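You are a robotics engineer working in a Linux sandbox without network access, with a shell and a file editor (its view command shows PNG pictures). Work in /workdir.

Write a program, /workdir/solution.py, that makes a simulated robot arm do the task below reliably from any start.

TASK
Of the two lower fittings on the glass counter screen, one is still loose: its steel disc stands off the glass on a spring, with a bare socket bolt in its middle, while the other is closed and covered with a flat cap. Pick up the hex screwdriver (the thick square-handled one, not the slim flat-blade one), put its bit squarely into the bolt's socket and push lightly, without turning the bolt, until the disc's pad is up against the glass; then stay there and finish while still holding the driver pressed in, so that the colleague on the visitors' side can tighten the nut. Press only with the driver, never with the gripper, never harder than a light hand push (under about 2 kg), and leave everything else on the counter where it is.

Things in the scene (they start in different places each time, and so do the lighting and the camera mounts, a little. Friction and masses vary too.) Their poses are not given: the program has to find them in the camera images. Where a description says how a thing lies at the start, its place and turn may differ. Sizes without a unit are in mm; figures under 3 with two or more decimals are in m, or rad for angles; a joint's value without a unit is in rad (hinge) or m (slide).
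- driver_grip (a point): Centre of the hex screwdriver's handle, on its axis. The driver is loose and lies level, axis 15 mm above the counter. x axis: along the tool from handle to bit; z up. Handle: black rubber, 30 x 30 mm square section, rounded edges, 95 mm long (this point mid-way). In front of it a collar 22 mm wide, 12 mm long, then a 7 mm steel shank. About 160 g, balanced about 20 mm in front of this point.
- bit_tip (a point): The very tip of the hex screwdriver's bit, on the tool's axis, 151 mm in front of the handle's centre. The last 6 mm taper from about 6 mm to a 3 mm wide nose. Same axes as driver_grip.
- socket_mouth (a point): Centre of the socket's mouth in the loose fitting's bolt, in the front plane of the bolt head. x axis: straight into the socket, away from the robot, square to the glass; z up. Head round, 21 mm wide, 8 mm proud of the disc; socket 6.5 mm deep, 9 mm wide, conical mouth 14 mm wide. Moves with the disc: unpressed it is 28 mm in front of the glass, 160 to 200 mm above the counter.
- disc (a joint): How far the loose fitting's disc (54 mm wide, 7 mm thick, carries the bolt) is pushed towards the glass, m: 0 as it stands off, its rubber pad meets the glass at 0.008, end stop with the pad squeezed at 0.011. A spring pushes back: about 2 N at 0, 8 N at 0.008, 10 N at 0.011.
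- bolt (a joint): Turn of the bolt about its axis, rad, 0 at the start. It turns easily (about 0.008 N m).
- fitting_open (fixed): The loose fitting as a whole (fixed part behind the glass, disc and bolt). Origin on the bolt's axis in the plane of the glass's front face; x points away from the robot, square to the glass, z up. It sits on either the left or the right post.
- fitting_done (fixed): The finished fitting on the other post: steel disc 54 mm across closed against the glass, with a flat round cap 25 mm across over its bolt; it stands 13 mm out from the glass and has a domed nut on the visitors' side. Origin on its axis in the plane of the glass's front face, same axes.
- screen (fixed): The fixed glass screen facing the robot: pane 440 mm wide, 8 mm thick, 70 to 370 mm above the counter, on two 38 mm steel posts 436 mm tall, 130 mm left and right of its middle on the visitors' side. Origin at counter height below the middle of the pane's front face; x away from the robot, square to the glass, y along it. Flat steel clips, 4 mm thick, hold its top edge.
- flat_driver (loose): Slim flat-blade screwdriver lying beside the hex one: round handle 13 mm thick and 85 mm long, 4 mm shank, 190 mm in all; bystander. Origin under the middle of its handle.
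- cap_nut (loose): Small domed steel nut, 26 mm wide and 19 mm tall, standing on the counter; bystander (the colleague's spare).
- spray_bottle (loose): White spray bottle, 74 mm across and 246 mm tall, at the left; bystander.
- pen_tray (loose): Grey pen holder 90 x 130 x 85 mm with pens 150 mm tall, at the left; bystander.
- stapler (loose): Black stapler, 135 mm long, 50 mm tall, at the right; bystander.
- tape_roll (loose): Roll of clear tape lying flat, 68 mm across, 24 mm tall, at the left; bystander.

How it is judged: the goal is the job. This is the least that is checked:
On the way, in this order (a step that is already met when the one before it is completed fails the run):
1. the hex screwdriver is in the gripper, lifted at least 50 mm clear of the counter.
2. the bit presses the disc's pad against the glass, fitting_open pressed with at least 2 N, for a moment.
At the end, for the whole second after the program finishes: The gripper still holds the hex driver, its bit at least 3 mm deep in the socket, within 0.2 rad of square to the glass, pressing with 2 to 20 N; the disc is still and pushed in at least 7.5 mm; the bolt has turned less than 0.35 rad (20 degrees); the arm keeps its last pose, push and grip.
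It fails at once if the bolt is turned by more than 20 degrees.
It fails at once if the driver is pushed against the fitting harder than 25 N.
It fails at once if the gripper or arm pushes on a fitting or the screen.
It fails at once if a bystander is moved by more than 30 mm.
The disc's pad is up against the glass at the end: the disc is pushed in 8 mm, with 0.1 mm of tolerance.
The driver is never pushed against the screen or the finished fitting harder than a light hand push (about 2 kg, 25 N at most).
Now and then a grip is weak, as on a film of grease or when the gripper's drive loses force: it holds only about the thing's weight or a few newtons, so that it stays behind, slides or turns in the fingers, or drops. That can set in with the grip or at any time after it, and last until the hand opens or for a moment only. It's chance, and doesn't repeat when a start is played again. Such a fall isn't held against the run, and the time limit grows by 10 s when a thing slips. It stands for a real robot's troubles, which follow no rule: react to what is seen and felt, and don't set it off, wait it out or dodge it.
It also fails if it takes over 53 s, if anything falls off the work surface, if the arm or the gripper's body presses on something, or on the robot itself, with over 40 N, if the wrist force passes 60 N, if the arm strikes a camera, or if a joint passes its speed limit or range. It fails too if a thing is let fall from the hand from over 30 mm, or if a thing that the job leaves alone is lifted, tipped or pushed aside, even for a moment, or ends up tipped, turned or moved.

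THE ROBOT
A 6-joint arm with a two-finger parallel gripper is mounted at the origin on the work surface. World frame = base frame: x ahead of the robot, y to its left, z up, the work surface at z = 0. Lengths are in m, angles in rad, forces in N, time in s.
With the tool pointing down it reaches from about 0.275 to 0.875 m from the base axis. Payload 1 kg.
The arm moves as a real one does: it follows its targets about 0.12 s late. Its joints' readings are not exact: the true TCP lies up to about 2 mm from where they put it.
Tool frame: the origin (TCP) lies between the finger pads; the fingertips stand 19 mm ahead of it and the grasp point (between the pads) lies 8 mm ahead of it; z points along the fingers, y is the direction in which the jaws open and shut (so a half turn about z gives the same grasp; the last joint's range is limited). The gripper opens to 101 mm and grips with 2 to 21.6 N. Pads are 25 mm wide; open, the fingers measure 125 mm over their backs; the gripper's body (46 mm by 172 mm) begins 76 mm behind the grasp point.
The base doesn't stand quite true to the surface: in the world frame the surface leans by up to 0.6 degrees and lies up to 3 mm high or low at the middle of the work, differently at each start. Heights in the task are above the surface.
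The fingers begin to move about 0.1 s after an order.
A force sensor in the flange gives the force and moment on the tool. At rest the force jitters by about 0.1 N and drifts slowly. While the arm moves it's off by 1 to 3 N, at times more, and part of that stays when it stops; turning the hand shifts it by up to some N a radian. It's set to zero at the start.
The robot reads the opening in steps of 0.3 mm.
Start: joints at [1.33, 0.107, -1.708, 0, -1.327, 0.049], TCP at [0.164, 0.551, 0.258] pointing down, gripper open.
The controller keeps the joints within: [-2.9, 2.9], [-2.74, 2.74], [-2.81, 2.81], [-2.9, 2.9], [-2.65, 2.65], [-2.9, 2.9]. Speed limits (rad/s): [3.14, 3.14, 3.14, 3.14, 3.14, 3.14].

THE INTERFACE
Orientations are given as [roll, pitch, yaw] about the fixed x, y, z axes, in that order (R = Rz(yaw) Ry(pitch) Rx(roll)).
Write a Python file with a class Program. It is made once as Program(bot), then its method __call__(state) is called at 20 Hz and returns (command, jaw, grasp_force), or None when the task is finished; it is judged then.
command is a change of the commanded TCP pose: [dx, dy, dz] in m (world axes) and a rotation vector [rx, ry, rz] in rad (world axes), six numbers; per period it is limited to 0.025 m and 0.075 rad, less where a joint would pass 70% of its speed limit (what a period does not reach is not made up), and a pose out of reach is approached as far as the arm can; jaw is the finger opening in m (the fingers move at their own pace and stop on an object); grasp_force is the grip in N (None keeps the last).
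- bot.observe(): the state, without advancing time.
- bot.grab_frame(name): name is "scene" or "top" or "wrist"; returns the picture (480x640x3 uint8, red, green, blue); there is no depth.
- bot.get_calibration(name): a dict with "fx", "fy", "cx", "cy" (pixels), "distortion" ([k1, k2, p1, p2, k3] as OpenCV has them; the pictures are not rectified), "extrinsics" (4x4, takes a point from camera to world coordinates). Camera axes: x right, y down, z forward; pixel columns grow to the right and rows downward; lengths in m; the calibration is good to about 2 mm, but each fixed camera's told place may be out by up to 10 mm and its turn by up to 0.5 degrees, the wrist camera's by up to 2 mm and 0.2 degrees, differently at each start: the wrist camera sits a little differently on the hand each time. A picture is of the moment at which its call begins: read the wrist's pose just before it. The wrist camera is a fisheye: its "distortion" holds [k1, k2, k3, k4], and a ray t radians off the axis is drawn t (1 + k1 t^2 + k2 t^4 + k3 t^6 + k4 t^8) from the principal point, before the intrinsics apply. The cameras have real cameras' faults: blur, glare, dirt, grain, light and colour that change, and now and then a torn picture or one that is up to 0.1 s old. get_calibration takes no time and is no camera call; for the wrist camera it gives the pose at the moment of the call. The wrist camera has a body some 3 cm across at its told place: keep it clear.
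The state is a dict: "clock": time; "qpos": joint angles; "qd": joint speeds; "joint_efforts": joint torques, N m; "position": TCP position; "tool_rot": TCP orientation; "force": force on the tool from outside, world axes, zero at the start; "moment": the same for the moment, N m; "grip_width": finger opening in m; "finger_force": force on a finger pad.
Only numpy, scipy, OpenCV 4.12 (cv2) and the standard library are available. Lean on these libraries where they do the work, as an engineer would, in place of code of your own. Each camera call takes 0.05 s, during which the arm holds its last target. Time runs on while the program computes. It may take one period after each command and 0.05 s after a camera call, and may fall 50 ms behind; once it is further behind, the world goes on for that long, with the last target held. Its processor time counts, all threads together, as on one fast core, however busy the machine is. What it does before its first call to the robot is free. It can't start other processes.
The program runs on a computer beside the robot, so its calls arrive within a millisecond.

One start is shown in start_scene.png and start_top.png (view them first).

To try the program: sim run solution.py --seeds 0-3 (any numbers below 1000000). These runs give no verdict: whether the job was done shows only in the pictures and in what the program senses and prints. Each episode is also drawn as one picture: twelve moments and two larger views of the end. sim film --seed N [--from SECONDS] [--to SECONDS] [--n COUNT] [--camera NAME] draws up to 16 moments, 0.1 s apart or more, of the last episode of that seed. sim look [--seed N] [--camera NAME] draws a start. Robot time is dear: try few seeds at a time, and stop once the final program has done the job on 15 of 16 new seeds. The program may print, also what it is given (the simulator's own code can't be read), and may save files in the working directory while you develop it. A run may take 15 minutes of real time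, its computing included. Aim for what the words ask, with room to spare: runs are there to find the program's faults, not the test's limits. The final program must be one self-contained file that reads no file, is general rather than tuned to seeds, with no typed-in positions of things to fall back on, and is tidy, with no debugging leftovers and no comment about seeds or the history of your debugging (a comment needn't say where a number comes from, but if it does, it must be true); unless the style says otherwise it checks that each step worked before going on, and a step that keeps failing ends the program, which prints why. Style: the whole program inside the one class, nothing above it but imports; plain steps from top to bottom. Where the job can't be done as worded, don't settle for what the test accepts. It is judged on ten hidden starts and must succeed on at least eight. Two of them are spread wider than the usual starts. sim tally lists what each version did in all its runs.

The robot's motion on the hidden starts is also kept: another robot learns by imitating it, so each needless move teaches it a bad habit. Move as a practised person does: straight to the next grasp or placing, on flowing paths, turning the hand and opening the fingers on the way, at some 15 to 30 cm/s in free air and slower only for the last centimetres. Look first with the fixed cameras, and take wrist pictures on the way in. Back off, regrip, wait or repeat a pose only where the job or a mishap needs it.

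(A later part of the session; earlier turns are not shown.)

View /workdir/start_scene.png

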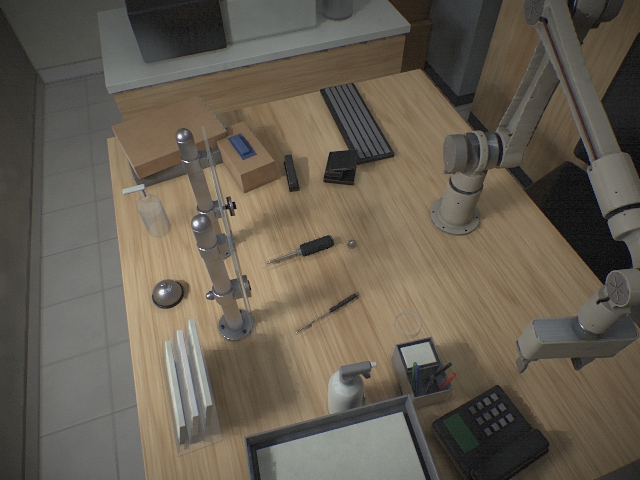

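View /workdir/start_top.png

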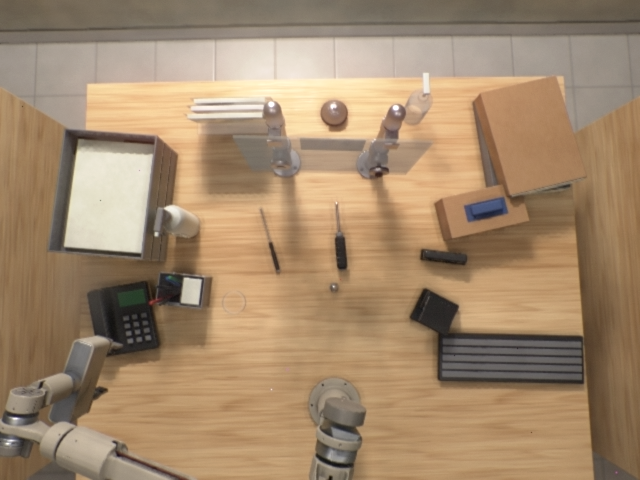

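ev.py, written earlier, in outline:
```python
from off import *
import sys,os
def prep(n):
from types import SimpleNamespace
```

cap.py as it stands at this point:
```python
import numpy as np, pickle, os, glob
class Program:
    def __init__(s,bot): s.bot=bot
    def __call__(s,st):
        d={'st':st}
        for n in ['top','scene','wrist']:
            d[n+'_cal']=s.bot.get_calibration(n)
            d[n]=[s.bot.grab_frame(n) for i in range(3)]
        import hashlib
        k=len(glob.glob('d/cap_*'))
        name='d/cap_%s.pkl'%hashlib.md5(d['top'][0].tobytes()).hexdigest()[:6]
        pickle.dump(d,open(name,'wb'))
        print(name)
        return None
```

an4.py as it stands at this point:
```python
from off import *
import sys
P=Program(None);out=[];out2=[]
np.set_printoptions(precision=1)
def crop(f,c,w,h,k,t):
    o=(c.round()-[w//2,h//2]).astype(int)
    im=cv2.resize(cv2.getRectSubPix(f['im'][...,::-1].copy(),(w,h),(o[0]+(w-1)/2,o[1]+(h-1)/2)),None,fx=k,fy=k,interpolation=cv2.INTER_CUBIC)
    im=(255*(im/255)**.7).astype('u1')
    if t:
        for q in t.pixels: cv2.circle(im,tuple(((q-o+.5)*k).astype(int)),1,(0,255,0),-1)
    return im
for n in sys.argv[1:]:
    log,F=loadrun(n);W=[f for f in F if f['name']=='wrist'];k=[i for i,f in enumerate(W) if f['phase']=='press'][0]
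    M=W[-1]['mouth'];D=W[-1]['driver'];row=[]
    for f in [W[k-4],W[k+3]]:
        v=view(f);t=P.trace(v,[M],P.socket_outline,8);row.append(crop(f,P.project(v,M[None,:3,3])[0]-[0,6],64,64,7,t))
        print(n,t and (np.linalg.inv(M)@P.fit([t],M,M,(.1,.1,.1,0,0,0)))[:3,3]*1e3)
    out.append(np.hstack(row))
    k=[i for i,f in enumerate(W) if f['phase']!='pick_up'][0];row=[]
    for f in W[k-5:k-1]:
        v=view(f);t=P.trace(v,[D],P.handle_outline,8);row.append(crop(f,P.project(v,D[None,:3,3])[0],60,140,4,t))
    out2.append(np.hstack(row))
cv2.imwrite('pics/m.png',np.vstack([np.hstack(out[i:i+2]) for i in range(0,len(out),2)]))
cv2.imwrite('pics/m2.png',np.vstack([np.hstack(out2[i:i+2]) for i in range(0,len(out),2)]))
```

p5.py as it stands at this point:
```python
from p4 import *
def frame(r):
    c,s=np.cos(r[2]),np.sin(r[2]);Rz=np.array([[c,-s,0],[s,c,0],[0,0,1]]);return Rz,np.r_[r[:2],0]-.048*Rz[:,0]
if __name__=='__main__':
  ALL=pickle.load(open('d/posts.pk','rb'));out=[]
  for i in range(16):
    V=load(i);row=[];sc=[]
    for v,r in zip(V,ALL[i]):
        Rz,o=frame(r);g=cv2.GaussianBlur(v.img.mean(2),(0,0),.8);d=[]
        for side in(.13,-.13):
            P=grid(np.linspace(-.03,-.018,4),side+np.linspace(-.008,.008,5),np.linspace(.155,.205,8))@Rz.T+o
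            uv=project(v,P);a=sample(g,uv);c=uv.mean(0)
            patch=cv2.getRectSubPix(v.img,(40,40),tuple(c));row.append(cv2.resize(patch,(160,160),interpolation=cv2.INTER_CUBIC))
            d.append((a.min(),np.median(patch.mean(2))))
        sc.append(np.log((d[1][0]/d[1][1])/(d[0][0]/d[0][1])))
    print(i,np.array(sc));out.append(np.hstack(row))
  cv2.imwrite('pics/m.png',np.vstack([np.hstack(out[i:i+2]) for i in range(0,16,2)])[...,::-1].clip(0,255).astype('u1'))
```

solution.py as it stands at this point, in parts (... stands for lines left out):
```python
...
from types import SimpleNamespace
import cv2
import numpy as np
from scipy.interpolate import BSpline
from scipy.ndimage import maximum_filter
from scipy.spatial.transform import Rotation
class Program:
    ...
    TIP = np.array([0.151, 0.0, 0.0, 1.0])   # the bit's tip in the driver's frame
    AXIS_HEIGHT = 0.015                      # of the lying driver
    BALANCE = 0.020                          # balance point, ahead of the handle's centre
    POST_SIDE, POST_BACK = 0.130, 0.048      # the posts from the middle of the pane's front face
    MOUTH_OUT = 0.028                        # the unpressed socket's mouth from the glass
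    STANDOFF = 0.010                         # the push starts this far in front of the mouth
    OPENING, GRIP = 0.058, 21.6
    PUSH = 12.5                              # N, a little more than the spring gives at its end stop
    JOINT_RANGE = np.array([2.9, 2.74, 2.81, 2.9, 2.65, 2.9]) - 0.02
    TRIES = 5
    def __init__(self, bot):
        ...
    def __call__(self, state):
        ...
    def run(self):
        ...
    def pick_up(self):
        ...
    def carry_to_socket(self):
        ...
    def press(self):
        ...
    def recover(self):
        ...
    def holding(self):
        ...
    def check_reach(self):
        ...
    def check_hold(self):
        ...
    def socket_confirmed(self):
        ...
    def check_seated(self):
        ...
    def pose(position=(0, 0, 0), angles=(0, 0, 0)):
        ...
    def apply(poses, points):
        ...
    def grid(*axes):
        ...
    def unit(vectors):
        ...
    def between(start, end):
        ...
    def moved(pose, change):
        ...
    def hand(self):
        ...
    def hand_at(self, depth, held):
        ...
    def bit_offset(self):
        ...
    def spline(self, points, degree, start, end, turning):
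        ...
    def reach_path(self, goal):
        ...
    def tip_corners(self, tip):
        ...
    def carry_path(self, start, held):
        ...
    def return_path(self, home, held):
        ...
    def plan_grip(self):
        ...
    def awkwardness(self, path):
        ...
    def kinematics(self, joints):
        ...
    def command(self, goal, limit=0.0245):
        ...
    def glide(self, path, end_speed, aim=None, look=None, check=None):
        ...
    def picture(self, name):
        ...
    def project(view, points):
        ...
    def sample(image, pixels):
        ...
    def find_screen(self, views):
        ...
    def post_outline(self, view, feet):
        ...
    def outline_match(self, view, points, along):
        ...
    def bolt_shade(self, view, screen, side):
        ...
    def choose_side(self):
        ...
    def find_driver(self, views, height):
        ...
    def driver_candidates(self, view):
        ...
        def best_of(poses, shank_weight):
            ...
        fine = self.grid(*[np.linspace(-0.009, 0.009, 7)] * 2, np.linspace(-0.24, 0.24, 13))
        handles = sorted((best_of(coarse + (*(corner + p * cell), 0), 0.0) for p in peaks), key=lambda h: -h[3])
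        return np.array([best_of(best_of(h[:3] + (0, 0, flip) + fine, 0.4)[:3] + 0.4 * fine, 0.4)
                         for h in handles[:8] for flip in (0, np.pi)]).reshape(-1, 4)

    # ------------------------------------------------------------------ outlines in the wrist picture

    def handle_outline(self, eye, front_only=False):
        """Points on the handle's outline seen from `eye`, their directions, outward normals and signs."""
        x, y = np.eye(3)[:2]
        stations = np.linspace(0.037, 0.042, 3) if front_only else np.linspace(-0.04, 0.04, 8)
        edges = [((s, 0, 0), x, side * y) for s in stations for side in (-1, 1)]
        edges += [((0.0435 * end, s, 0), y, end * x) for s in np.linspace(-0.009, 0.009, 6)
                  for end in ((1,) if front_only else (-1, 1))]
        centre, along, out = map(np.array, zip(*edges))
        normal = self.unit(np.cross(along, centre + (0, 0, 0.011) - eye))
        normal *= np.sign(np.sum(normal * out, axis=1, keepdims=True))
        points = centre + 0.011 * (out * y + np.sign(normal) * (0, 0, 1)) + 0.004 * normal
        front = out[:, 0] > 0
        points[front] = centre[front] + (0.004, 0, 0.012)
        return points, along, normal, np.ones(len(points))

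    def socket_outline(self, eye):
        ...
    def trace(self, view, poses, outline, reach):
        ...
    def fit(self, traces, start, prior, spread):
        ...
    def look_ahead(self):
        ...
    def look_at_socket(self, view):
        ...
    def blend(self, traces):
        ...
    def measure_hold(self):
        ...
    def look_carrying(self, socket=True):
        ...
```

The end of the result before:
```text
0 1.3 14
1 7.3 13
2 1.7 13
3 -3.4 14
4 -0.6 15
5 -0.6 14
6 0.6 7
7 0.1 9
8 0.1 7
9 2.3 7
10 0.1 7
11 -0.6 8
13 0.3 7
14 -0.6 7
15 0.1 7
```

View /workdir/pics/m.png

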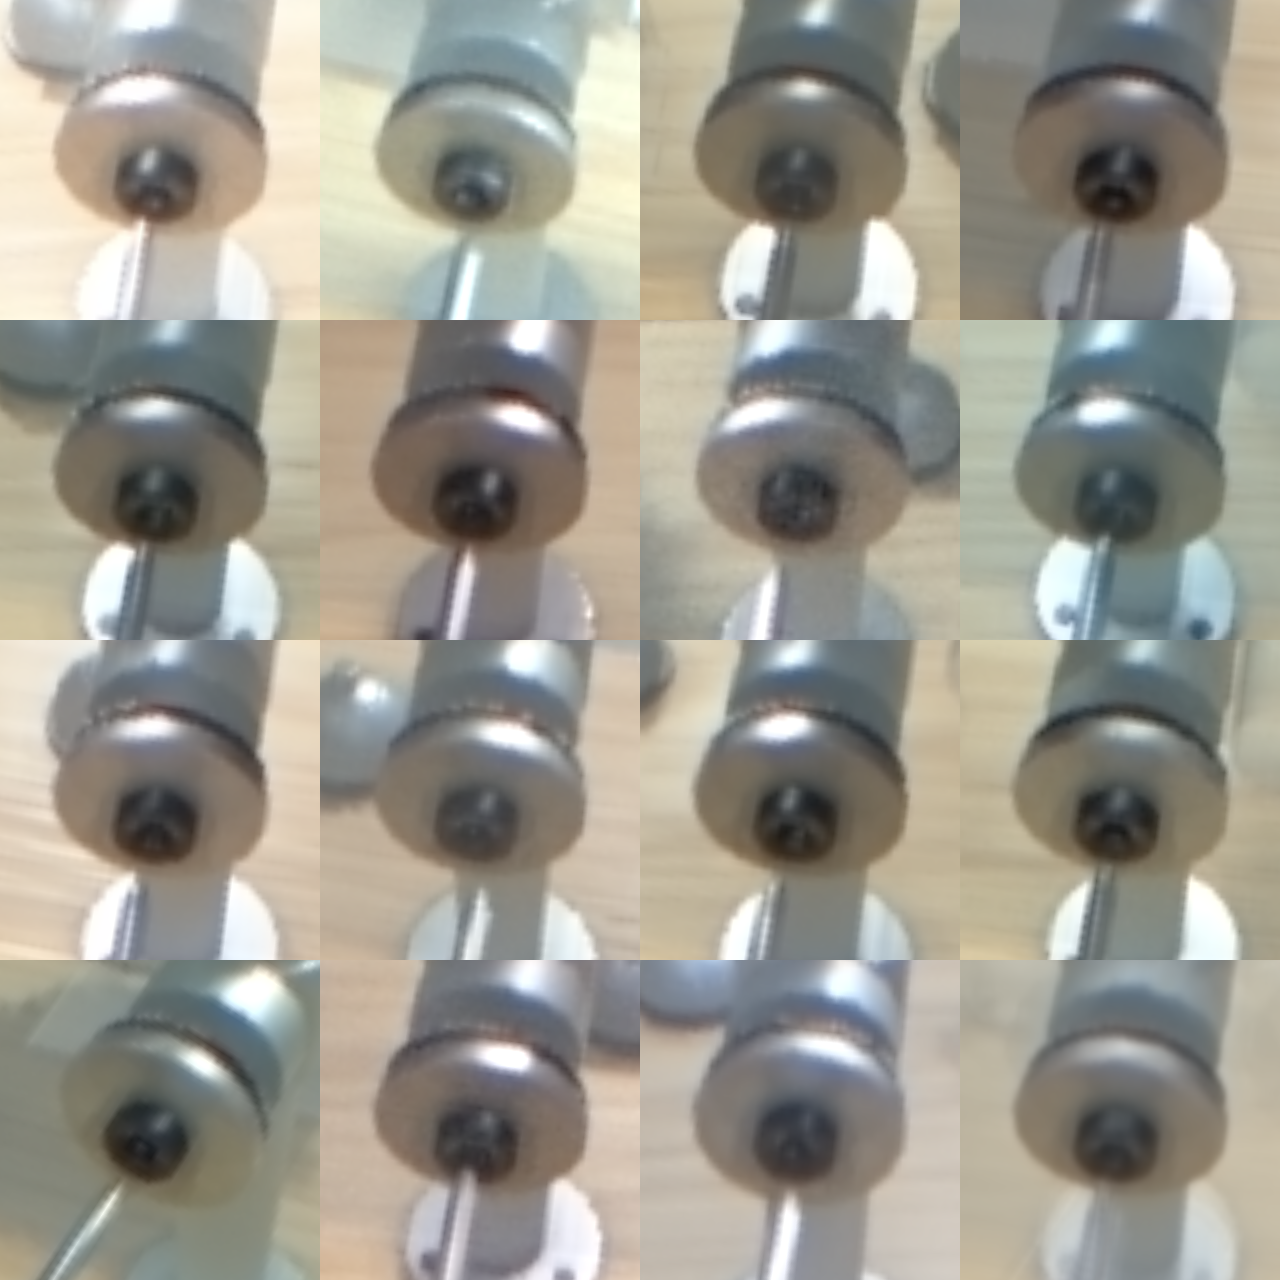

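```bash
cd /workdir; python3 - <<'E'
s=open('solution.py').read()
a=s.index("    def handle_outline");b=s.index("    def fit(")
s=s[:a]+'''    def driver_outline(self, eye, held=False):
        """Points on the driver's outline seen from `eye`, their directions, outward normals and signs.

        The sign is 1 where the picture gets brighter outwards, -1 where darker, 0 where either.
        """
        x, y = np.eye(3)[:2]
        handle = np.linspace(0.036, 0.041, 3) if held else np.linspace(-0.04, 0.04, 8)
        rounds = [(s, 0.011, 0.004) for s in handle] + [(s, 0.0, 0.011) for s in (0.051, 0.0535, 0.056)]
        rounds += [(s, 0.0, 0.0035) for s in np.linspace(0.075, 0.135, 6)]
        across = self.unit(np.cross(eye, x)) * np.sign(eye[2])
        edges = [((s, 0, 0) + square * np.sign(side * across) + radius * side * across, x, side * across)
                 for s, square, radius in rounds for side in (-1, 1)]
        edges += [((self.CF, side * s, np.sqrt(0.011 ** 2 - s * s)), y, x)
                  for s in (0.0055, 0.0065, 0.0075, 0.0085) for side in (-1, 1)]
        if not held:
            edges += [((-self.HR, s, 0.012), y, -x) for s in np.linspace(-0.009, 0.009, 8)]
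        return (*map(np.array, zip(*edges)), np.ones(len(edges)))

    CF, HR, P1, P2, RIM, HEAD = 0.0595, 0.0475, 0.015, 0.0178, 0.0095, 0.0105
    def socket_outline(self, eye):
        """The same for the black bolt head, the disc's rim, and the black pad that shows behind it."""
        angles = (np.arange(36) + 0.5) * np.pi / 18
        out = np.c_[0 * angles, np.cos(angles), np.sin(angles)]
        facing = out @ self.unit(eye)
        rings = [(facing > 0, 0.008, self.HEAD, 1), (facing <= 0, 0.0005, self.HEAD, 1), (facing < 0.1, self.RIM, 0.027, 0),
                 (facing > 0.35, self.P1, 0.027, -1), (facing > 0.35, self.P2, 0.027, 1)]
        points, out, signs = map(np.array, zip(*[
            ((depth, 0, 0) + radius * o, o, sign) for which, depth, radius, sign in rings for o in out[which]]))
        return points, np.cross((1, 0, 0), out), out, signs

    def trace(self, view, tone, poses, outline, reach):
        """Match an outline at the best of `poses`, shifted by up to `reach` pixels, and measure its edges.

        `tone` mixes the colours. Each edge found is kept as a model point and the plane through the
        camera in which it lies.
        """
        grey = cv2.GaussianBlur(cv2.transform(view.image, np.array([tone])), (0, 0), 0.7).clip(0)
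        slope = cv2.merge([cv2.Sobel(grey, -1, *d, scale=0.125) for d in ((1, 0), (0, 1))])
        shifts = self.grid(*[np.arange(-reach, reach + 1.0)] * 2)
        best = SimpleNamespace(score=0.0)
        for pose in poses:
            points, along, out, signs = outline((np.linalg.inv(pose) @ view.pose)[:3, 3])
            local = self.apply(np.linalg.inv(view.hand) @ pose, points)
            shown = local[:, 0] + local[:, 2] > -0.051   # not behind the gripper's body
            pixels, ahead, outside = self.project(
                view, self.apply(pose, np.array([points, points + 0.001 * along, points + 0.001 * out])))
            shown &= np.all((pixels > 4) & (pixels < (636, 476)), axis=1)
            if shown.mean() < 0.7:
                continue
            normals = self.unit(ahead - pixels)[:, ::-1] * (1, -1)
            normals *= np.sign(np.sum(normals * (outside - pixels), axis=1, keepdims=True))
            points, pixels, normals, signs = points[shown], pixels[shown], normals[shown], signs[shown]
            spots = pixels + shifts[:, None]
            slopes = np.sum(self.sample(slope, spots) * normals, -1)
            slopes = np.tanh(slopes / (0.12 * self.sample(grey, spots) + 1.5))
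            scores = np.where(signs, signs * slopes, np.abs(slopes)).mean(1)
            if scores.max() > best.score:
                best = SimpleNamespace(score=scores.max(), pose=pose, points=points, normals=normals,
                                       signs=signs[:, None], pixels=spots[scores.argmax()])
        if best.score < 0.25:
            return None

        offsets = np.arange(-2.5, 2.51, 0.25)
        spots = best.pixels[:, None] + offsets[:, None] * best.normals[:, None]
        slopes = np.sum(self.sample(slope, spots) * best.normals[:, None], -1)
        slopes = np.where(best.signs, best.signs * slopes, np.abs(slopes))
        keep = (np.abs(offsets[slopes.argmax(1)]) < 2.2) & (slopes.max(1) > 1.0)
        if keep.mean() < 0.5:
            return None
        weights = np.clip(slopes - 0.7 * slopes.max(1, keepdims=True), 0, None)[keep]
        normals = best.normals[keep]
        pixels = best.pixels[keep] + normals * (weights @ offsets / weights.sum(1))[:, None]
        ends = np.array([pixels, pixels + normals[:, ::-1] * (1, -1), pixels + normals])
        rays = cv2.fisheye.undistortPoints(ends.reshape(-1, 1, 2), view.matrix, view.lens).reshape(3, -1, 2)
        rays = self.unit(np.dstack([rays, np.ones(rays.shape[:2])])) @ view.pose[:3, :3].T
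        planes = self.unit(np.cross(rays[0], rays[1]))
        distance = np.linalg.norm(self.apply(best.pose, best.points[keep]) - view.pose[:3, 3], axis=1)
        planes /= (np.sum(planes * rays[2], axis=1) * distance)[:, None]   # now in pixels per metre
        return SimpleNamespace(points=best.points[keep], planes=planes, eye=view.pose[:3, 3],
                               clock=view.clock, speed=view.speed, score=best.score, pose=best.pose, pixels=pixels)

'''+s[b:]
open('solution.py','w').write(s)
E
cat > ev2.py <<'E'
from ev import *
R=[prep(n) for n in range(16) if n!=12]
def res(t,pose): return -np.sum(t.planes*(P.apply(pose,t.points)-t.eye),1)
for tone in [(.3,.6,.1),(0,1,0),(.7,.5,-.2)]:
  E=[];G=[]
  for r in R:
    pl=[];g=[];sc=[]
    for v in r.near:
        t=P.trace(v,tone,[r.M],P.socket_outline,6)
        if not t: continue
        M=P.fit([t],r.M,r.M,(.05,.05,.05,0,0,0));pl.append(M[:3,3]);e=res(t,M);x=t.points[:,0];sc.append(t.score)
        g.append([np.median(e[np.isclose(x,k)]) for k in(.008,.0005,P.RIM,P.P1,P.P2)])
    M=r.M.copy();M[:3,3]=np.median(pl,0);E.append(err(r,M));G.append(np.nanmedian(g,0))
    if tone[0]==.3: print(r.n,(np.linalg.inv(r.M)@M)[:3,3]*1e3,np.std(pl,0)*1e3,G[-1]*10,'%.2f'%np.median(sc))
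  print(tone,np.array(E),np.std(E),np.mean(G,0)*10)
for tone in [(.3,.6,.1),(.8,.4,-.4),(1,0,-.6)]:
  print(tone);Z=[]
  for r in R:
    z=[];sc=[]
    for v in r.V:
        if v.phase=='pick_up' and (v.hand[2,3]<.14):
            t=P.trace(v,tone,[r.D],P.driver_outline,6)
            if t and (t.points[:,0]<-.045).sum()>3:
                D=P.fit([t],r.D,r.D,(.05,.05,.05,0,0,.2));z.append((np.linalg.inv(r.D)@D)[2,3]*1e3);sc.append(t.score)
    h=[];s2=[]
    for v in [v for v in r.V if v.phase!='pick_up'][:16]:
        G=v.hand@r.H;t=P.trace(v,tone,[G],lambda e:P.driver_outline(e,True),5)
        if t: D=P.fit([t],G,G,(.05,.05,0,0,0,.05));h.append(((np.linalg.inv(G)@D@P.TIP)-P.TIP)[:2]*1e3);s2.append(t.score)
    print(r.n,np.array(z),'%.2f'%np.mean(sc),'held',np.median(h,0),np.std(h,0),len(h),'%.2f'%np.min(s2))
E
python3 ev2.py 2>&1 | grep -v -i warn
```

```text
  return _methods._mean(a, axis=axis, dtype=dtype,
  ret = ret.dtype.type(ret / rcount)
0 [ 1.   0.2 -1.7] [0.7 0.1 0.5] [ 1.2 -0.8  0.7 -9.8  2.4] 0.64
1 [ 5.1  1.7 -7.4] [1.7 0.9 2.2] [  5.4   0.5   0.8 -15.3   0.4] 0.49
2 [ 0.7  0.2 -1. ] [0.2 0.1 0.3] [  0.7  -0.6   1.  -11.1   3.7] 0.65
3 [ 0.   0.  -0.1] [0.5 0.2 0.6] [-1.6 -1.3  0.6 -9.5  2.9] 0.68
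4 [ 0.7  0.2 -1.3] [0.7 0.1 0.5] [ 1.2 -2.   2.1 -8.3  3.5] 0.67
5 [ 0.4  0.2 -0.6] [0.6 0.1 0.3] [ 0.6 -2.   0.2 -5.7  2.9] 0.65
6 [ 2.2  0.2 -2.8] [0.4 0.2 0.3] [ 2.  -0.5  2.2 -9.2  2.2] 0.59
7 [ 2.2  0.6 -3.5] [0.6 0.2 0.8] [ 3.2 -1.1  0.6 -8.8  4.3] 0.57
8 [ 0.5  0.3 -1.1] [0.9 0.3 0.7] [ 0.3 -2.   2.8 -7.6  5.2] 0.68
9 [ 1.4  0.5 -2.3] [1.4 0.4 1.3] [ 2.  -1.5  0.7 -6.1  2.5] 0.54
10 [ 1.2  0.3 -1.6] [0.7 0.1 0.4] [ 1.3 -1.9  2.1 -7.9  3.9] 0.59
11 [-0.2  0.   0.1] [1.6 0.4 0.3] [-1.6 -1.2  0.3 -7.8  4.9] 0.72
13 [ 0.5  0.4 -0.9] [1.  0.3 0.4] [-0.2 -2.   2.  -9.4  4.1] 0.61
14 [ 0.9  0.3 -2. ] [0.6 0.2 0.5] [ 1.8 -1.7  1.4 -8.   1.8] 0.62
15 [ 2.9  0.6 -3.3] [2.  0.2 2.3] [ 2.5 -1.6  2.5 -6.2  9.2] 0.58
(0.3, 0.6, 0.1) [ 0.3  2.2  1.  -3.5 -1.4 -1.  -1.6 -2.1 -0.4  0.9 -1.1 -0.5 -0.2 -1.5 -2.8] 1.4499776161598326 [ 1.3 -1.3  1.3 -8.7  3.6]
(0, 1, 0) [ 0.4  2.3  1.  -3.4 -1.2 -1.  -1.2 -2.  -0.6  0.9 -0.7 -0.5 -0.1 -1.5 -2.8] 1.4312092249191466 [ 1.2 -1.3  1.2 -8.5  3.7]
(0.7, 0.5, -0.2) [-0.   1.8  1.  -3.7 -1.7 -1.  -1.6 -2.3 -0.8  0.6 -1.1 -0.4 -0.3 -1.7 -2.8] 1.4092869379688753 [ 1.3 -1.3  1.5 -9.1  3.1]
(0.3, 0.6, 0.1)
0 [-3.  -3.1 -1.8] 0.63 held [-1.9  0.8] [0.2 0.1] 16 0.63
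1 [-2.  -7.   6.8] 0.44 held [-0.8 -1.7] [1.3 2. ] 14 0.35
2 [ 2.3 -4.3 -3.8  0.3] 0.40 held [-1.7 -0.4] [0.5 0.3] 16 0.33
3 [-8.   3.3 -0.3 -0.7] 0.48 held [0.5 0.6] [1.4 1.7] 16 0.40
4 [-9.8 -7.  -1.1] 0.65 held [0.1 0.2] [0.3 0.2] 16 0.58
5 [-6.4  2.2] 0.47 held [-0.6  0.5] [1.6 1.1] 14 0.42
6 [ 0.4  3.7 -1.8] 0.43 held [0.1 0.8] [0.6 1.1] 16 0.33
7 [-5.3 -3.9 -3.9 -3.1] 0.44 held [0.8 0.4] [0.4 0.5] 16 0.31
8 [-5.7  5.2  5.6] 0.45 held [-1.9  1.2] [0.2 0.2] 16 0.60
9 [2.9 4.3 3. ] 0.42 held [-1.2  0.7] [1.4 1.6] 16 0.33
10 [ -5.4 -10.6  -2.8  -3.4] 0.51 held [-0.7  1.2] [0.4 0.2] 16 0.38
11 [-2.6 -5.4  2.   3.4] 0.51 held [-1.4 -0. ] [1.1 1.3] 16 0.36
13 [] nan held [-1.5 -0.9] [1.2 1.5] 16 0.35
14 [5.3 3.6 0.7 3.9] 0.45 held [-0.2  0.6] [1.2 1.1] 16 0.30
15 [-3.2 -5.5 -1.9 -0.7 -0.9 -2.2  0.5] 0.51 held [0.2 0.5] [0.3 1.2] 14 0.31
(0.8, 0.4, -0.4)
0 [-2.7 -2.9 -1.5] 0.67 held [-2.   0.8] [0.2 0.1] 16 0.70
1 [-3.   8.3  5.1] 0.51 held [-0.8 -1.9] [0.3 2. ] 14 0.42
2 [ 3.7 -3.8 -2.9] 0.48 held [-1.7 -0.4] [0.4 0.2] 16 0.42
3 [2.1 1.  0.6 0.6] 0.56 held [0.5 0.5] [1.3 1.7] 16 0.45
4 [-9.4 -6.7 -0.9] 0.71 held [0.1 0.2] [0.3 0.2] 16 0.70
5 [-5.9  2.9] 0.55 held [-0.6  0.5] [1.6 1.1] 14 0.45
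6 [ 1.   2.1 -1. ] 0.49 held [0.1 0.9] [0.5 0.2] 16 0.42
7 [-4.9 -3.5 -3.3 -3. ] 0.55 held [0.8 0.4] [0.4 0.3] 16 0.49
8 [-6.   4.7  5.3] 0.53 held [-1.8  1.2] [0.2 0.2] 16 0.69
9 [2.7 5.2 3.2] 0.50 held [-1.1  0.7] [1.3 1.6] 16 0.37
10 [-5.5 -7.1 -2.2  2. ] 0.61 held [-0.7  1.2] [0.4 0.2] 16 0.55
11 [-0.6 -4.3  1.4  2.7] 0.57 held [-1.5  0. ] [0.4 1.4] 16 0.43
13 [2.6] 0.51 held [-1.5 -1. ] [1.2 1.5] 16 0.42
14 [ 5.5  4.  -3.1 -5. ] 0.54 held [-0.2  0.4] [0.2 0.8] 16 0.41
15 [-3.  -4.8 -1.4 -0.8 -0.8 -1.9  0.3] 0.60 held [0.2 0.8] [0.4 1.9] 14 0.41
(1, 0, -0.6)
0 [-2.1 -2.4 -0.9] 0.72 held [-2.   0.7] [0.1 0.1] 16 0.76
1 [-2.6  7.5  0.3] 0.57 held [-0.8 -2. ] [0.9 1.8] 16 0.53
2 [ 5.3 -2.9 -1.6 -1.3] 0.56 held [-1.7 -0.4] [0.4 0.2] 16 0.52
3 [2.8 4.2 2.3 1.9] 0.63 held [0.6 0.5] [0.1 1. ] 16 0.50
4 [-8.9 -6.2 -0.5] 0.77 held [0.1 0.2] [0.2 0.1] 16 0.80
5 [-12.6  -5.6   1.9] 0.61 held [-0.6  0.4] [1.3 1.1] 15 0.47
6 [2.4 1.4 1. ] 0.55 held [0.2 0.9] [0.4 0.2] 16 0.54
7 [-3.5 -2.4 -2.  -2.1] 0.70 held [0.8 0.4] [0.3 0.3] 16 0.75
8 [-4.4  2.5 -3.5] 0.64 held [-1.7  1.1] [0.2 0.2] 16 0.76
9 [1.4 3.8 3.8] 0.59 held [-1.1  0.3] [0.6 1.8] 16 0.43
10 [-5.8 -5.8 -0.6  2. ] 0.70 held [-0.6  1.2] [0.3 0.5] 16 0.70
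11 [ 2.5 -1.2 -2.7  3.5] 0.64 held [-1.4  0.1] [0.3 0.5] 16 0.53
13 [-3.1  4.1] 0.63 held [-1.5 -1.1] [0.2 1.6] 16 0.48
14 [ 3.6  4.9 -3.1 -5. ] 0.64 held [-0.1  0.5] [0.2 0.8] 16 0.60
15 [-2.6 -3.8 -0.8 -0.7 -0.4 -1.7  0.4] 0.71 held [0.3 0.6] [0.4 2.1] 15 0.55
```

```bash
cd /workdir; sed -i 's/0.0475, 0.015, 0.0178,/0.0475, 0.0138, 0.0183,/' solution.py; cat > ev3.py <<'E'
from ev import *
exec(open('an4.py').read().split("for n in sys")[0].split("np.set_printoptions(precision=1)")[1])
tone=(1,0,-.6);out=[]
for n in (1,5,8,10,11,14):
    r=prep(n);row=[]
    A=[v for v in r.V if v.phase=='pick_up' and v.hand[2,3]<.14][:3];B=[v for v in r.V if v.phase!='pick_up']
    for v in A+[B[1],r.near[-3]]:
        held=v.phase!='pick_up';D=v.hand@r.H if held else r.D
        t=P.trace(v,tone,[D],lambda e:P.driver_outline(e,held),6)
        row.append(crop({'im':v.image.astype('u1')},P.project(v,(D@[.04,0,0,1])[None,:3])[0],48,180,3,t))
    out.append(np.hstack(row))
cv2.imwrite('pics/m.png',np.vstack([np.hstack(out[i:i+2]) for i in range(0,6,2)]))
E
python3 ev3.py
```

View /workdir/pics/m.png

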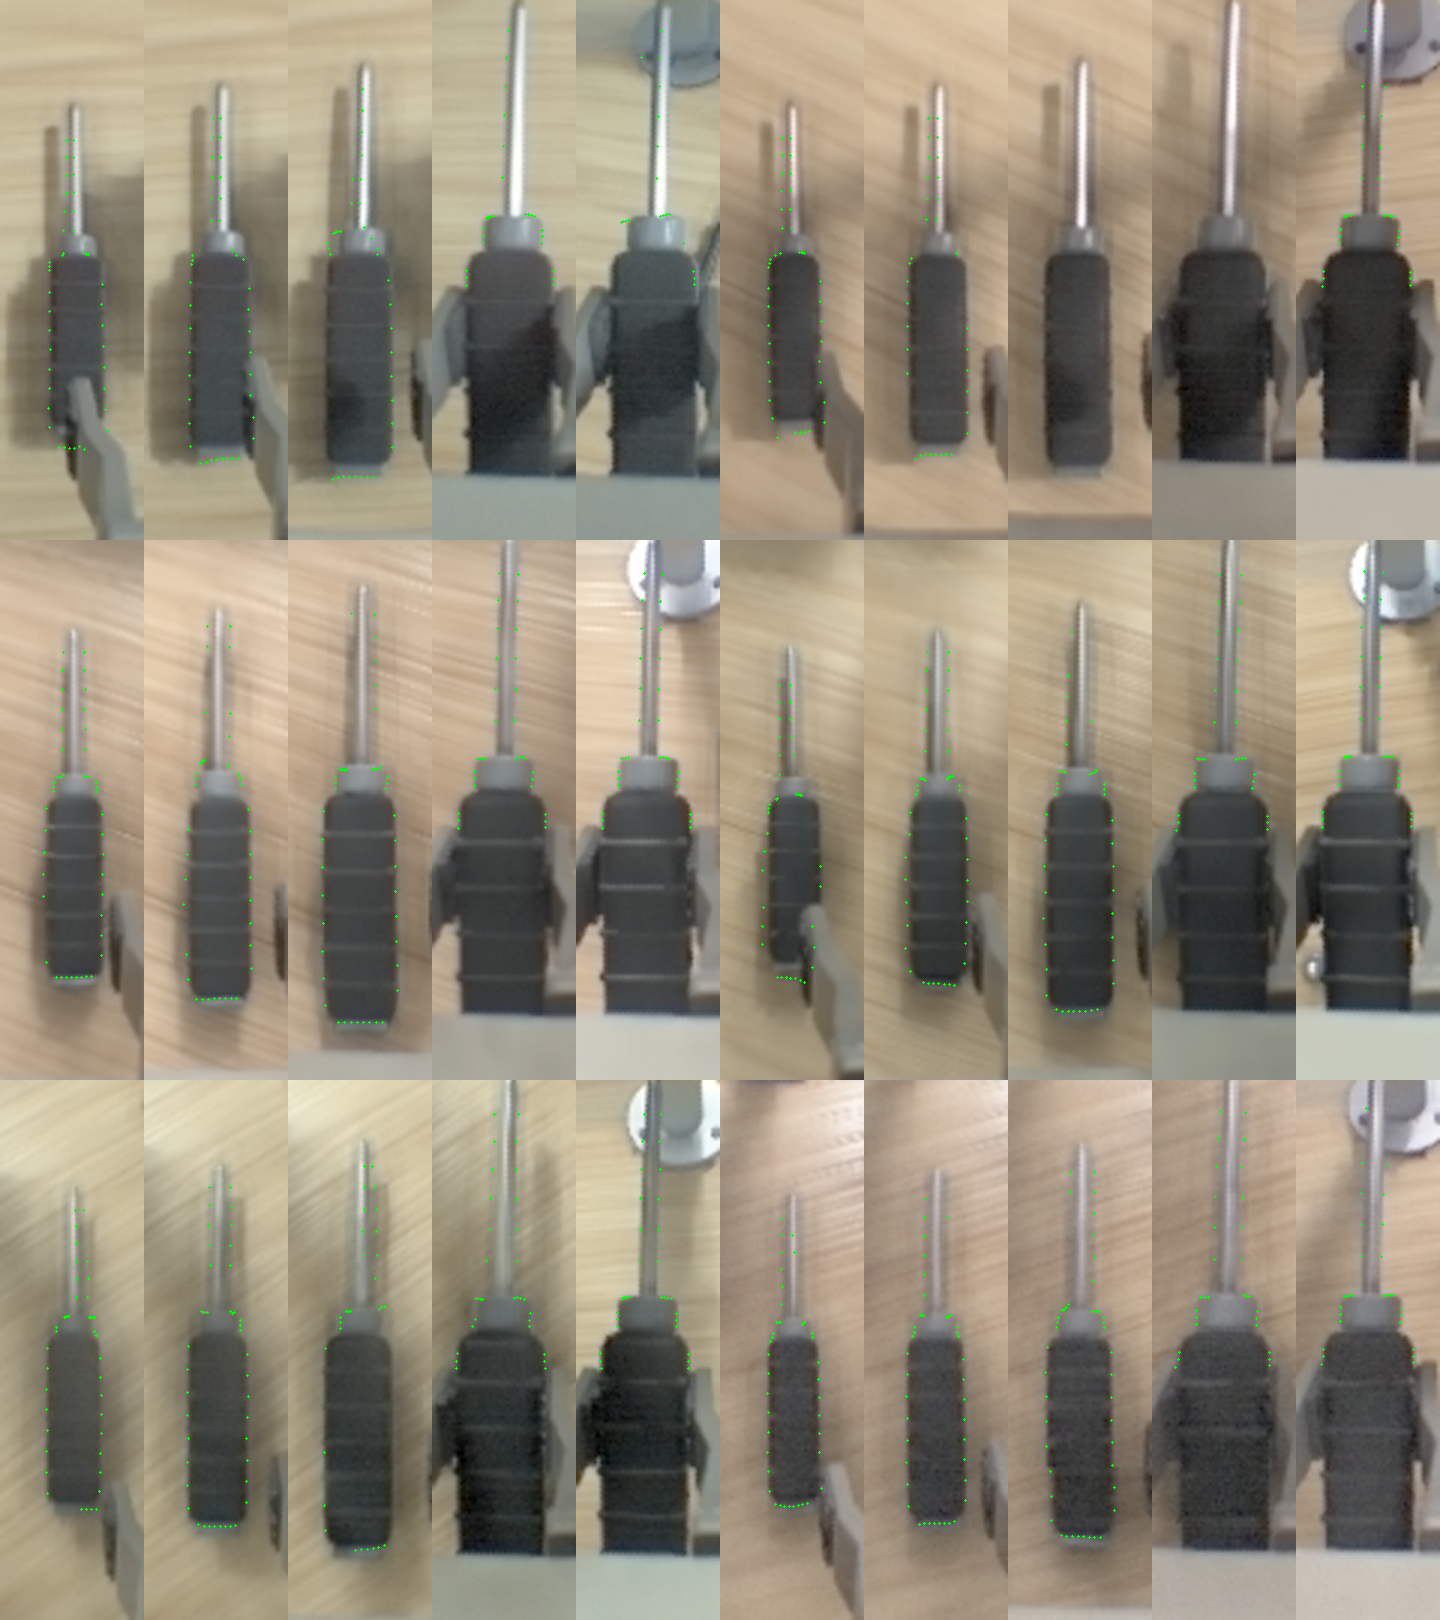

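```bash
cd /workdir; python3 - <<'E'
s=open('solution.py').read()
a=s.index("        x, y = np.eye(3)[:2]");b=s.index("    CF, HR")
s=s[:a]+'''        x, y = np.eye(3)[:2]
        if held:   # the collar and the handle's front, clear of the fingers
            sections = [(s, 0.011, 0.004) for s in (0.036, 0.0385, 0.041)]
            sections += [(s, 0.0, 0.011) for s in (0.051, 0.0535, 0.056)]
            ends = [((0.0595, side * s, np.sqrt(0.011 ** 2 - s * s)), y, x)
                    for s in np.linspace(0.0055, 0.0085, 4) for side in (-1, 1)]
        else:
            sections = [(s, 0.011, 0.004) for s in np.linspace(-0.04, 0.04, 8)]
            ends = [((end * 0.0475, s, 0.012), y, end * x) for s in np.linspace(-0.009, 0.009, 6) for end in (-1, 1)]
        across = self.unit(np.cross(eye, x))
        edges = ends + [((s, 0, 0) + square * np.sign(out) + radius * out, x, out)
                        for s, square, radius in sections for out in (across, -across)]
        return (*map(np.array, zip(*edges)), np.ones(len(edges)))

'''+s[b:]
open('solution.py','w').write(s)
E
cat > ev4.py <<'E'
from ev import *
from scipy.ndimage import gaussian_filter1d as g1
GREY=(.3,.6,.1);WOOD=(1,0,-.6)
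def tipprof(v,pose):
    st=.0005;X=np.arange(.10,.19,st);Y=np.arange(-.007,.0071,.001)
    s=P.sample(v.image,P.project(v,P.apply(pose,P.grid(X,Y,[0.]).reshape(len(X),len(Y),3))));s=g1(s,1.2,axis=0)
    l,r,c=s[:,:2].mean(1,keepdims=True),s[:,-2:].mean(1,keepdims=True),s[:,5:10]
    bar=np.sqrt(np.sum((c-l)*(c-r),-1).clip(0)).mean(1)/((l+r).mean((1,2))/2+10)
    clean=np.abs(l-r).mean((1,2))/((l+r).mean((1,2))/2+10)
    return X,bar,clean
def tipx(X,bar,e0):
    c=np.tanh(bar/e0)**2;k=np.cumsum(c-.5).argmax()
    lo=max(k-8,0);return X[lo]+.0005*c[lo:k+9].sum()/max(np.median(c[max(k-24,0):max(k-7,1)]),.5), c[max(k-24,0):max(k-4,1)].mean()-(c[k+5:k+25].mean() if k<len(X)-6 else 1)
if __name__=='__main__':
 import matplotlib
E
cat > ev5.py <<'E'
exec(open('ev4.py').read().split("if __name__")[0])
R=[prep(n) for n in range(16) if n!=12];img=[];T=[]
for r in R:
    z=[];tr=[]
    for v in r.V:
        if v.phase=='pick_up' and np.linalg.norm((v.hand-r.D)[:3,3])<.3:
            t=P.trace(v,GREY,[r.D],P.driver_outline,6)
            if t: tr.append(t)
            if t and (t.points[:,0]<-.045).sum()>3 and v.hand[2,3]<.16:
                D=P.fit([t],r.D,r.D,(.05,.05,.05,0,0,.2));z.append((np.linalg.inv(r.D)@D)[2,3]*1e3)
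    mv=(np.linalg.inv(r.D)@P.fit(tr,r.D,r.D,(.05,.05,.05,0,0,.2)))[2,3]*1e3
    h=[];B=[v for v in r.V if v.phase!='pick_up'][:16]
    for v in B:
        G=v.hand@r.H;t=P.trace(v,WOOD,[G],lambda e:P.driver_outline(e,True),5)
        if t: D=P.fit([t],G,G,(.05,.05,0,0,0,0));h.append((np.linalg.inv(G)@D)[:2,3])
    H=r.H@P.pose((*np.median(h,0),0))
    pr=[tipprof(v,v.hand@H) for v in B];X=pr[0][0]
    img.append(np.vstack([np.tanh(p[1]/.15)**2 for p in pr]+[np.ones_like(X)*.5]))
    tx=np.array([tipx(X,p[1],.12) for p in pr]);cl=np.array([p[2][(X>.14)&(X<.165)].max() for p in pr])
    ok=(cl<.2)&(tx[:,1]>.6)
    pl=[P.fit([t],r.M,r.M,(.05,.05,.05,0,0,0))[:3,3] for t in [P.trace(v,GREY,[r.M],P.socket_outline,6) for v in r.near] if t]
    M=r.M.copy();M[:3,3]=np.median(pl,0)
    print(r.n,'z',np.array(z),'mv %.1f'%mv,'xy',np.median(h,0)*1e3,np.std(h,0)*1e3,'ax %.1f dz %.1f'%(err(r,M,H),(M-r.M)[2,3]*1e3),'tip',tx[ok,0]*1e3-151)
    T.append((np.median(z),mv,np.median(tx[ok,0])*1e3-151,err(r,M,H)))
print(np.array(T).T)
cv2.imwrite('pics/m.png',cv2.resize((np.vstack(img)*255).astype('u1'),None,fx=5,fy=5,interpolation=0))
E
python3 ev5.py 2>&1
```

View /workdir/pics/m.png

```text
0 z [3.6 3.7 2.1 2.7] mv 2.5 xy [-2.   0.2] [0.1 0. ] ax -1.8 dz -1.7 tip [6.3 5.7 5.2 4.8 1.8 0.9 1.3 1.5 0.6]
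1 z [-5.5 -0.5] mv 0.3 xy [-0.7 -2.1] [0.2 0.3] ax 0.3 dz -8.8 tip [ 0.8  0.8  2.7  1.8  0.5 -0.   2.  -1.7 -2. ]
2 z [-1.   6.8 -0.3 -0.3 -5.1] mv -0.3 xy [-1.7 -0.2] [0.4 0.1] ax -1.0 dz -1.4 tip [0.7]
3 z [0.4 1.6 0.4 0.8] mv 1.8 xy [0.6 0.4] [0.2 0.2] ax -3.1 dz -0.3 tip [2.9 4.4 2.6 1.8 1.8 2.7 3.4 4.4]
4 z [-9.2 -7.1 -2.9] mv 1.1 xy [0.1 0.3] [0.2 0. ] ax -1.1 dz -1.0 tip [2.3 3.4 2.2 1.8 1.7 1.2 2.6]
5 z [ 0.1 -0.4 -1.3 -0.5] mv 0.5 xy [-0.6  0.4] [0.1 0.1] ax -1.6 dz -0.6 tip [4.3 3.7 4.  3.6 3.1 3.6 4.3]
6 z [-9.8  0.6  0.4  4.5] mv 0.5 xy [0.2 1.1] [0.4 0.1] ax -1.4 dz -2.7 tip [0.9 0.6 0.9 1.  2.4 2.3]
7 z [-2.2 -1.1 -2.3 -0.8] mv 0.1 xy [0.8 0. ] [0.3 0. ] ax -1.2 dz -3.3 tip [2.9 1.9 1.7 1.8]
8 z [-2.7 -1.7 -7.1 -1. ] mv -0.1 xy [-1.7  0.8] [0.2 0.1] ax -1.9 dz -0.5 tip [ 2.9  2.5 -0.5 -0.4  0.9  0.9  0.6  0.5]
9 z [-6.7 -1.   0.3 -3.8] mv -0.4 xy [-1.  -1.3] [0.4 0.2] ax 0.0 dz -1.9 tip [ 0.5  0.2  0.8 17.5]
10 z [-0.7 -2.4 -0.2 -2.7] mv -0.2 xy [-0.6  0.4] [0.3 0.1] ax -1.2 dz -1.1 tip [2.5 2.1 2.6 2.8 1.5 2.3 2.4]
11 z [-1.2  1.7 -2.2 -2.4] mv -0.3 xy [-1.4  0.4] [0.3 0.1] ax -1.8 dz 0.3 tip [4.1 2.7 2.7 3.2 2.9]
13 z [-3.9  3.3  0.2] mv 0.8 xy [-1.5 -0.8] [0.2 0.1] ax -1.9 dz -1.1 tip [ 2.6  2.1  1.5  1.6  0.6  0.7  0.9 33.8 25.8 25.1]
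14 z [ 5.9 -0.2 -4.5 -2.8] mv -1.3 xy [-0.1  0.1] [0.2 0. ] ax -1.7 dz -1.7 tip [4.  2.7 2.7]
15 z [-1.9  0.  -0.2 -1.7 -1.1 -1.4 -4.  -1. ] mv 0.1 xy [0.4 0.3] [0.1 0.1] ax -1.8 dz -2.6 tip [2.4 4.1 3.1 2.1 1.6 1.9 1.2 2.3 2.7 5.2]
[[ 3.1 -3.  -0.3  0.6 -7.1 -0.5  0.5 -1.6 -2.2 -2.4 -1.6 -1.7  0.2 -1.5 -1.3]
 [ 2.5  0.3 -0.3  1.8  1.1  0.5  0.5  0.1 -0.1 -0.4 -0.2 -0.3  0.8 -1.3  0.1]
 [ 1.8  0.8  0.7  2.8  2.2  3.7  1.   1.8  0.8  0.6  2.4  2.9  1.8  2.7  2.4]
 [-1.8  0.3 -1.  -3.1 -1.1 -1.6 -1.4 -1.2 -1.9  0.  -1.2 -1.8 -1.9 -1.7 -1.8]]
```

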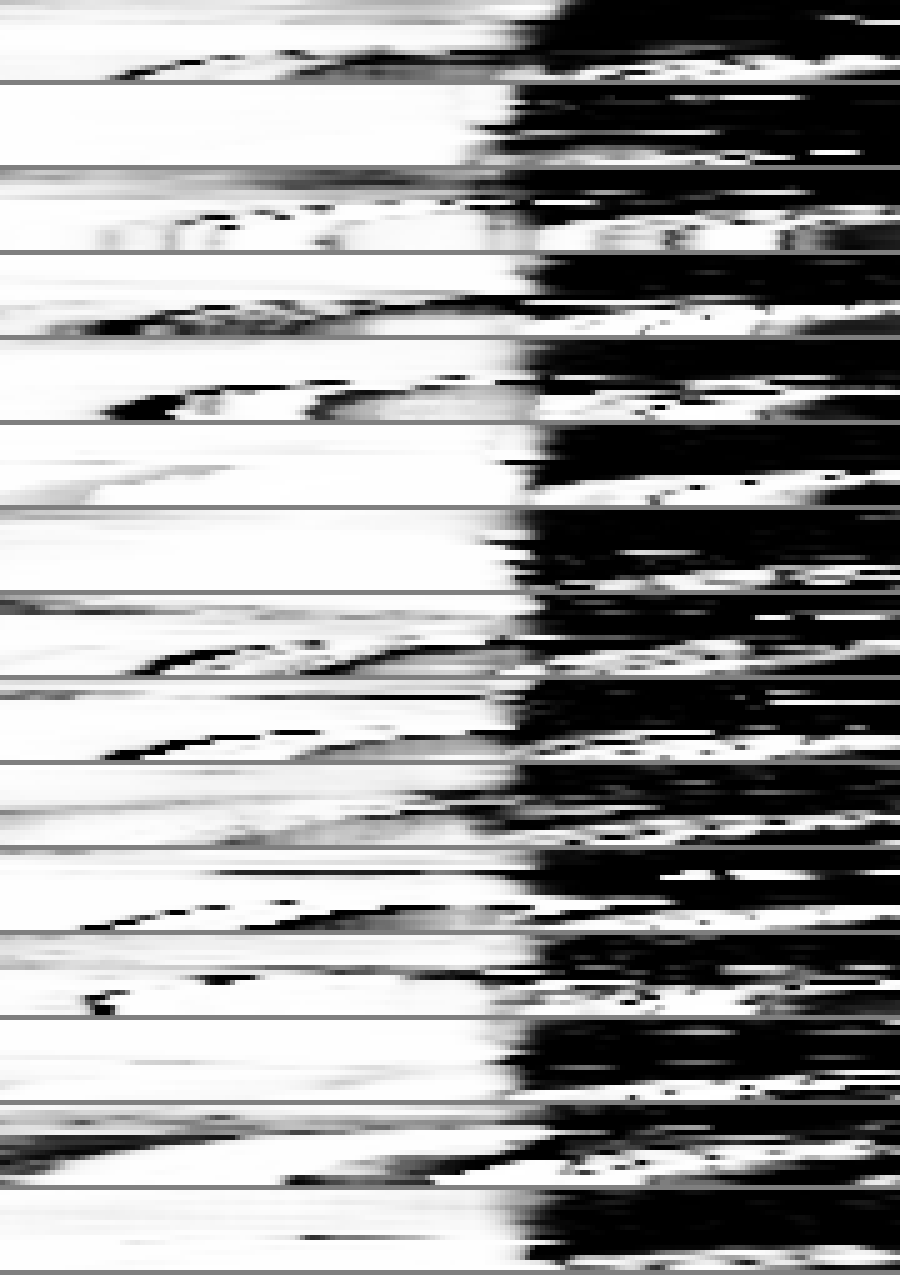

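```bash
cd /workdir; cat > ev6.py <<'E'
exec(open('ev4.py').read().split("if __name__")[0])
np.set_printoptions(precision=2)
for n in (1,2,3,6,7,9,12,14,15):
    if n==12:
        log,F=loadrun(12);r=SimpleNamespace(V=[view(f) for f in F if f['name']=='wrist'],M=log[-1]['mouth']@P.pose((-.028,.022,.005)),log=log,H=log[-1]['held'])
        for v,f in zip(r.V,[f for f in F if f['name']=='wrist']): v.phase=f['phase']
    else: r=prep(n)
    S=r.log[-1]['screen'];side=np.sign((np.linalg.inv(S)@r.M)[1,3]);O=r.M@P.pose((0,-side*.26,0));a=[];b=[];d=[];z=[]
    for v in r.V[1:26]:
        def sc(M):
            eye=(np.linalg.inv(M)@v.pose)[:3,3]
            if np.linalg.norm(eye)>.5 or P.unit(eye)[0]>-.4: return -1,0
            t=P.trace(v,GREY,[M],P.socket_outline,18)
            return (int(t.score*100),int(np.linalg.norm((P.fit([t],M,M,(.05,.05,.05,0,0,0))-M)[:3,3])*1e3)) if t else (0,0)
        s=sc(r.M);a.append(s[0]);d.append(s[1]);b.append(sc(O)[0])
        if v.phase!='pick_up':
            G=v.hand@r.H;t=P.trace(v,WOOD,[G],lambda e:P.driver_outline(e,True),5)
            if t: z.append((np.linalg.inv(G)@P.fit([t],G,G,(.05,.05,.05,0,0,0)))[2,3]*1e3)
    f=lambda a:' '.join('%3d'%x for x in a)
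    print(n,'\n loose',f(a),'\n dist ',f(d),'\n done ',f(b),'\n heldz',f(z))
E
python3 ev6.py; sim run cap.py --seeds 16-47 | grep -E "d/cap" | tr -d ' ' > l.txt; i=16; for f in $(cat l.txt); do mv $f d/s$i.pkl; i=$((i+1)); done
```

```text
1 
 loose  37  46  50  55  50  54  55  57  59  55  -1  -1  -1  50  61  57  60  59  56  52  48  47  48  48  51 
 dist    8   7  11  13  13  11  13  17  53  40   0   0   0  23  11  11  10   9  10  12  12   3   3   5   8 
 done    0   0   0   0   0   0   0   0  26  26   0   0   0   0   0   0   0   0   0   0   0  26  28  32  40 
 heldz  -8  -8  -7  -7  -8  -8  -8  -8  -9  -8  -9  16
2 
 loose  30  44   0   0  40  26  52  25   0   0   0  27   0   0   0   0   0   0  28  55  63  63  64  69  65 
 dist   16  14   0   0   7   9   5   6   0   0   0   4   0   0   0   0   0   0   7   2   1   1   2   2   1 
 done   -1  -1  -1   0  26   0   0   0   0   0   0   0   0   0   0   0   0   0   0   0   0   0   0  28  -1 
 heldz  -3  -3  -5  -6  -6  -5  -6  -6  -6  -6  -6  -6
3 
 loose  61  61  67  63  56  57  53  49  46  40  44  41  40  37  41  42  38  41  41  40  44  55  62  68  69 
 dist    5  13  11   4   4   3   3   2   1   1   5  12  11  12   8   4   2   4   4   5   5   2   1   0   0 
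 done   -1  -1  -1  -1   0  43   0   0  -1  -1  -1  -1  -1  -1  -1  -1  -1  -1  31  34  43  52  44  54  56 
 heldz  -8  -9  -8  -9  -7  -8  -7  -7  -5  -5  -5  -5
6 
 loose   0  47  50  48  46  50  62  63  63  51  67  57  -1  -1  -1  49  61  40  48  47  51  51  56  54  53 
 dist    0   2   4   3   4   5  13   9   9  20  64  39   0   0   0  36   8   9   5   3   2   3   0   2   3 
 done    0   0   0   0   0   0   0   0   0   0   0   0   0   0   0   0   0   0   0   0   0   0  35  28  39 
 heldz  -6  -7  -7  -8  -7  -7  -7  -8  -8 -11  -7
7 
 loose  -1  58  55  56  56  64  64  57  50  53  56  60   0   0  56  50  37  39  44  45  45  48  52  57  55 
 dist    0  11   8   7  10   9   7   6   5   5   7  10   0   0   8   6   4   5   6   4   7   3   4   4   4 
 done    0  32  29  27   0   0   0   0   0   0   0   0   0   0   0   0   0   0   0   0   0  29  32  -1  -1 
 heldz  -6  -6  -7  -6  -7  -7  -7  -7  -7  -6  -6  -6
9 
 loose   0  52  48  49  52  55  48  50  40  33   0   0   0   0   0  31  34  32  37  39  45  47  45  52  56 
 dist    0   4   3   8   3   5   3   3   7   5   0   0   0   0   0   8   2   3   2   4   4   2   5   3   2 
 done    0   0   0  25  36  42  32  46  -1  -1  -1  -1  -1  -1  -1  -1  -1  28  32  34  30  35  33  -1  -1 
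 heldz  -1  -5  -7  -5  -5  -5  -5  -5  -6  -5  -4  -4
12 
 loose  -1  -1   0   0   0   0   0   0   0   0   0   0   0   0   0   0  46  40  42  42  48  48  57  60  61 
 dist    0   0   0   0   0   0   0   0   0   0   0   0   0   0   0   0  35  14  13  14  13  11  10   9  10 
 done   30   0  31   0   0   0   0   0   0   0   0   0   0   0   0   0   0   0   0   0   0   0   0  -1  -1 
 heldz  12 -11 -14 -13 -14 -11 -10  -9  -9  -8  -8  -8
14 
 loose  46  47  44  54  51  52  58  52  43  51  47   0   0   0   0  43  39  42  52  55  63  64  65  65  65 
 dist    7   8   6   6   6   3   4   3   3   4   9   0   0   0   0   6   5   7   4   2   3   2   2   1   2 
 done   -1  -1  -1  -1  -1  31  31   0   0   0   0  31   0   0   0   0   0   0   0   0  25   0  36  -1  -1 
 heldz   0   0  -1  -2  -2  -1  -1  -1  -1  -1  -1   0
15 
 loose  47  54  54  51  53  54  53  52  49  50  42  -1  -1  -1  -1  -1  35  27  51  58  60  54  61  62  62 
 dist    5   3   4   2   6   4   2   1   1   1   2   0   0   0   0   0   2   2  12   7   3   3   3   2   0 
 done    0   0   0   0   0  -1  -1  -1  -1  -1  -1  -1  -1  -1  -1  -1  -1  -1  -1  -1   0   0   0  28  30 
 heldz  -1  -2  -2  -1  -1  -1  -1  -2  -2  -2  -1
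```

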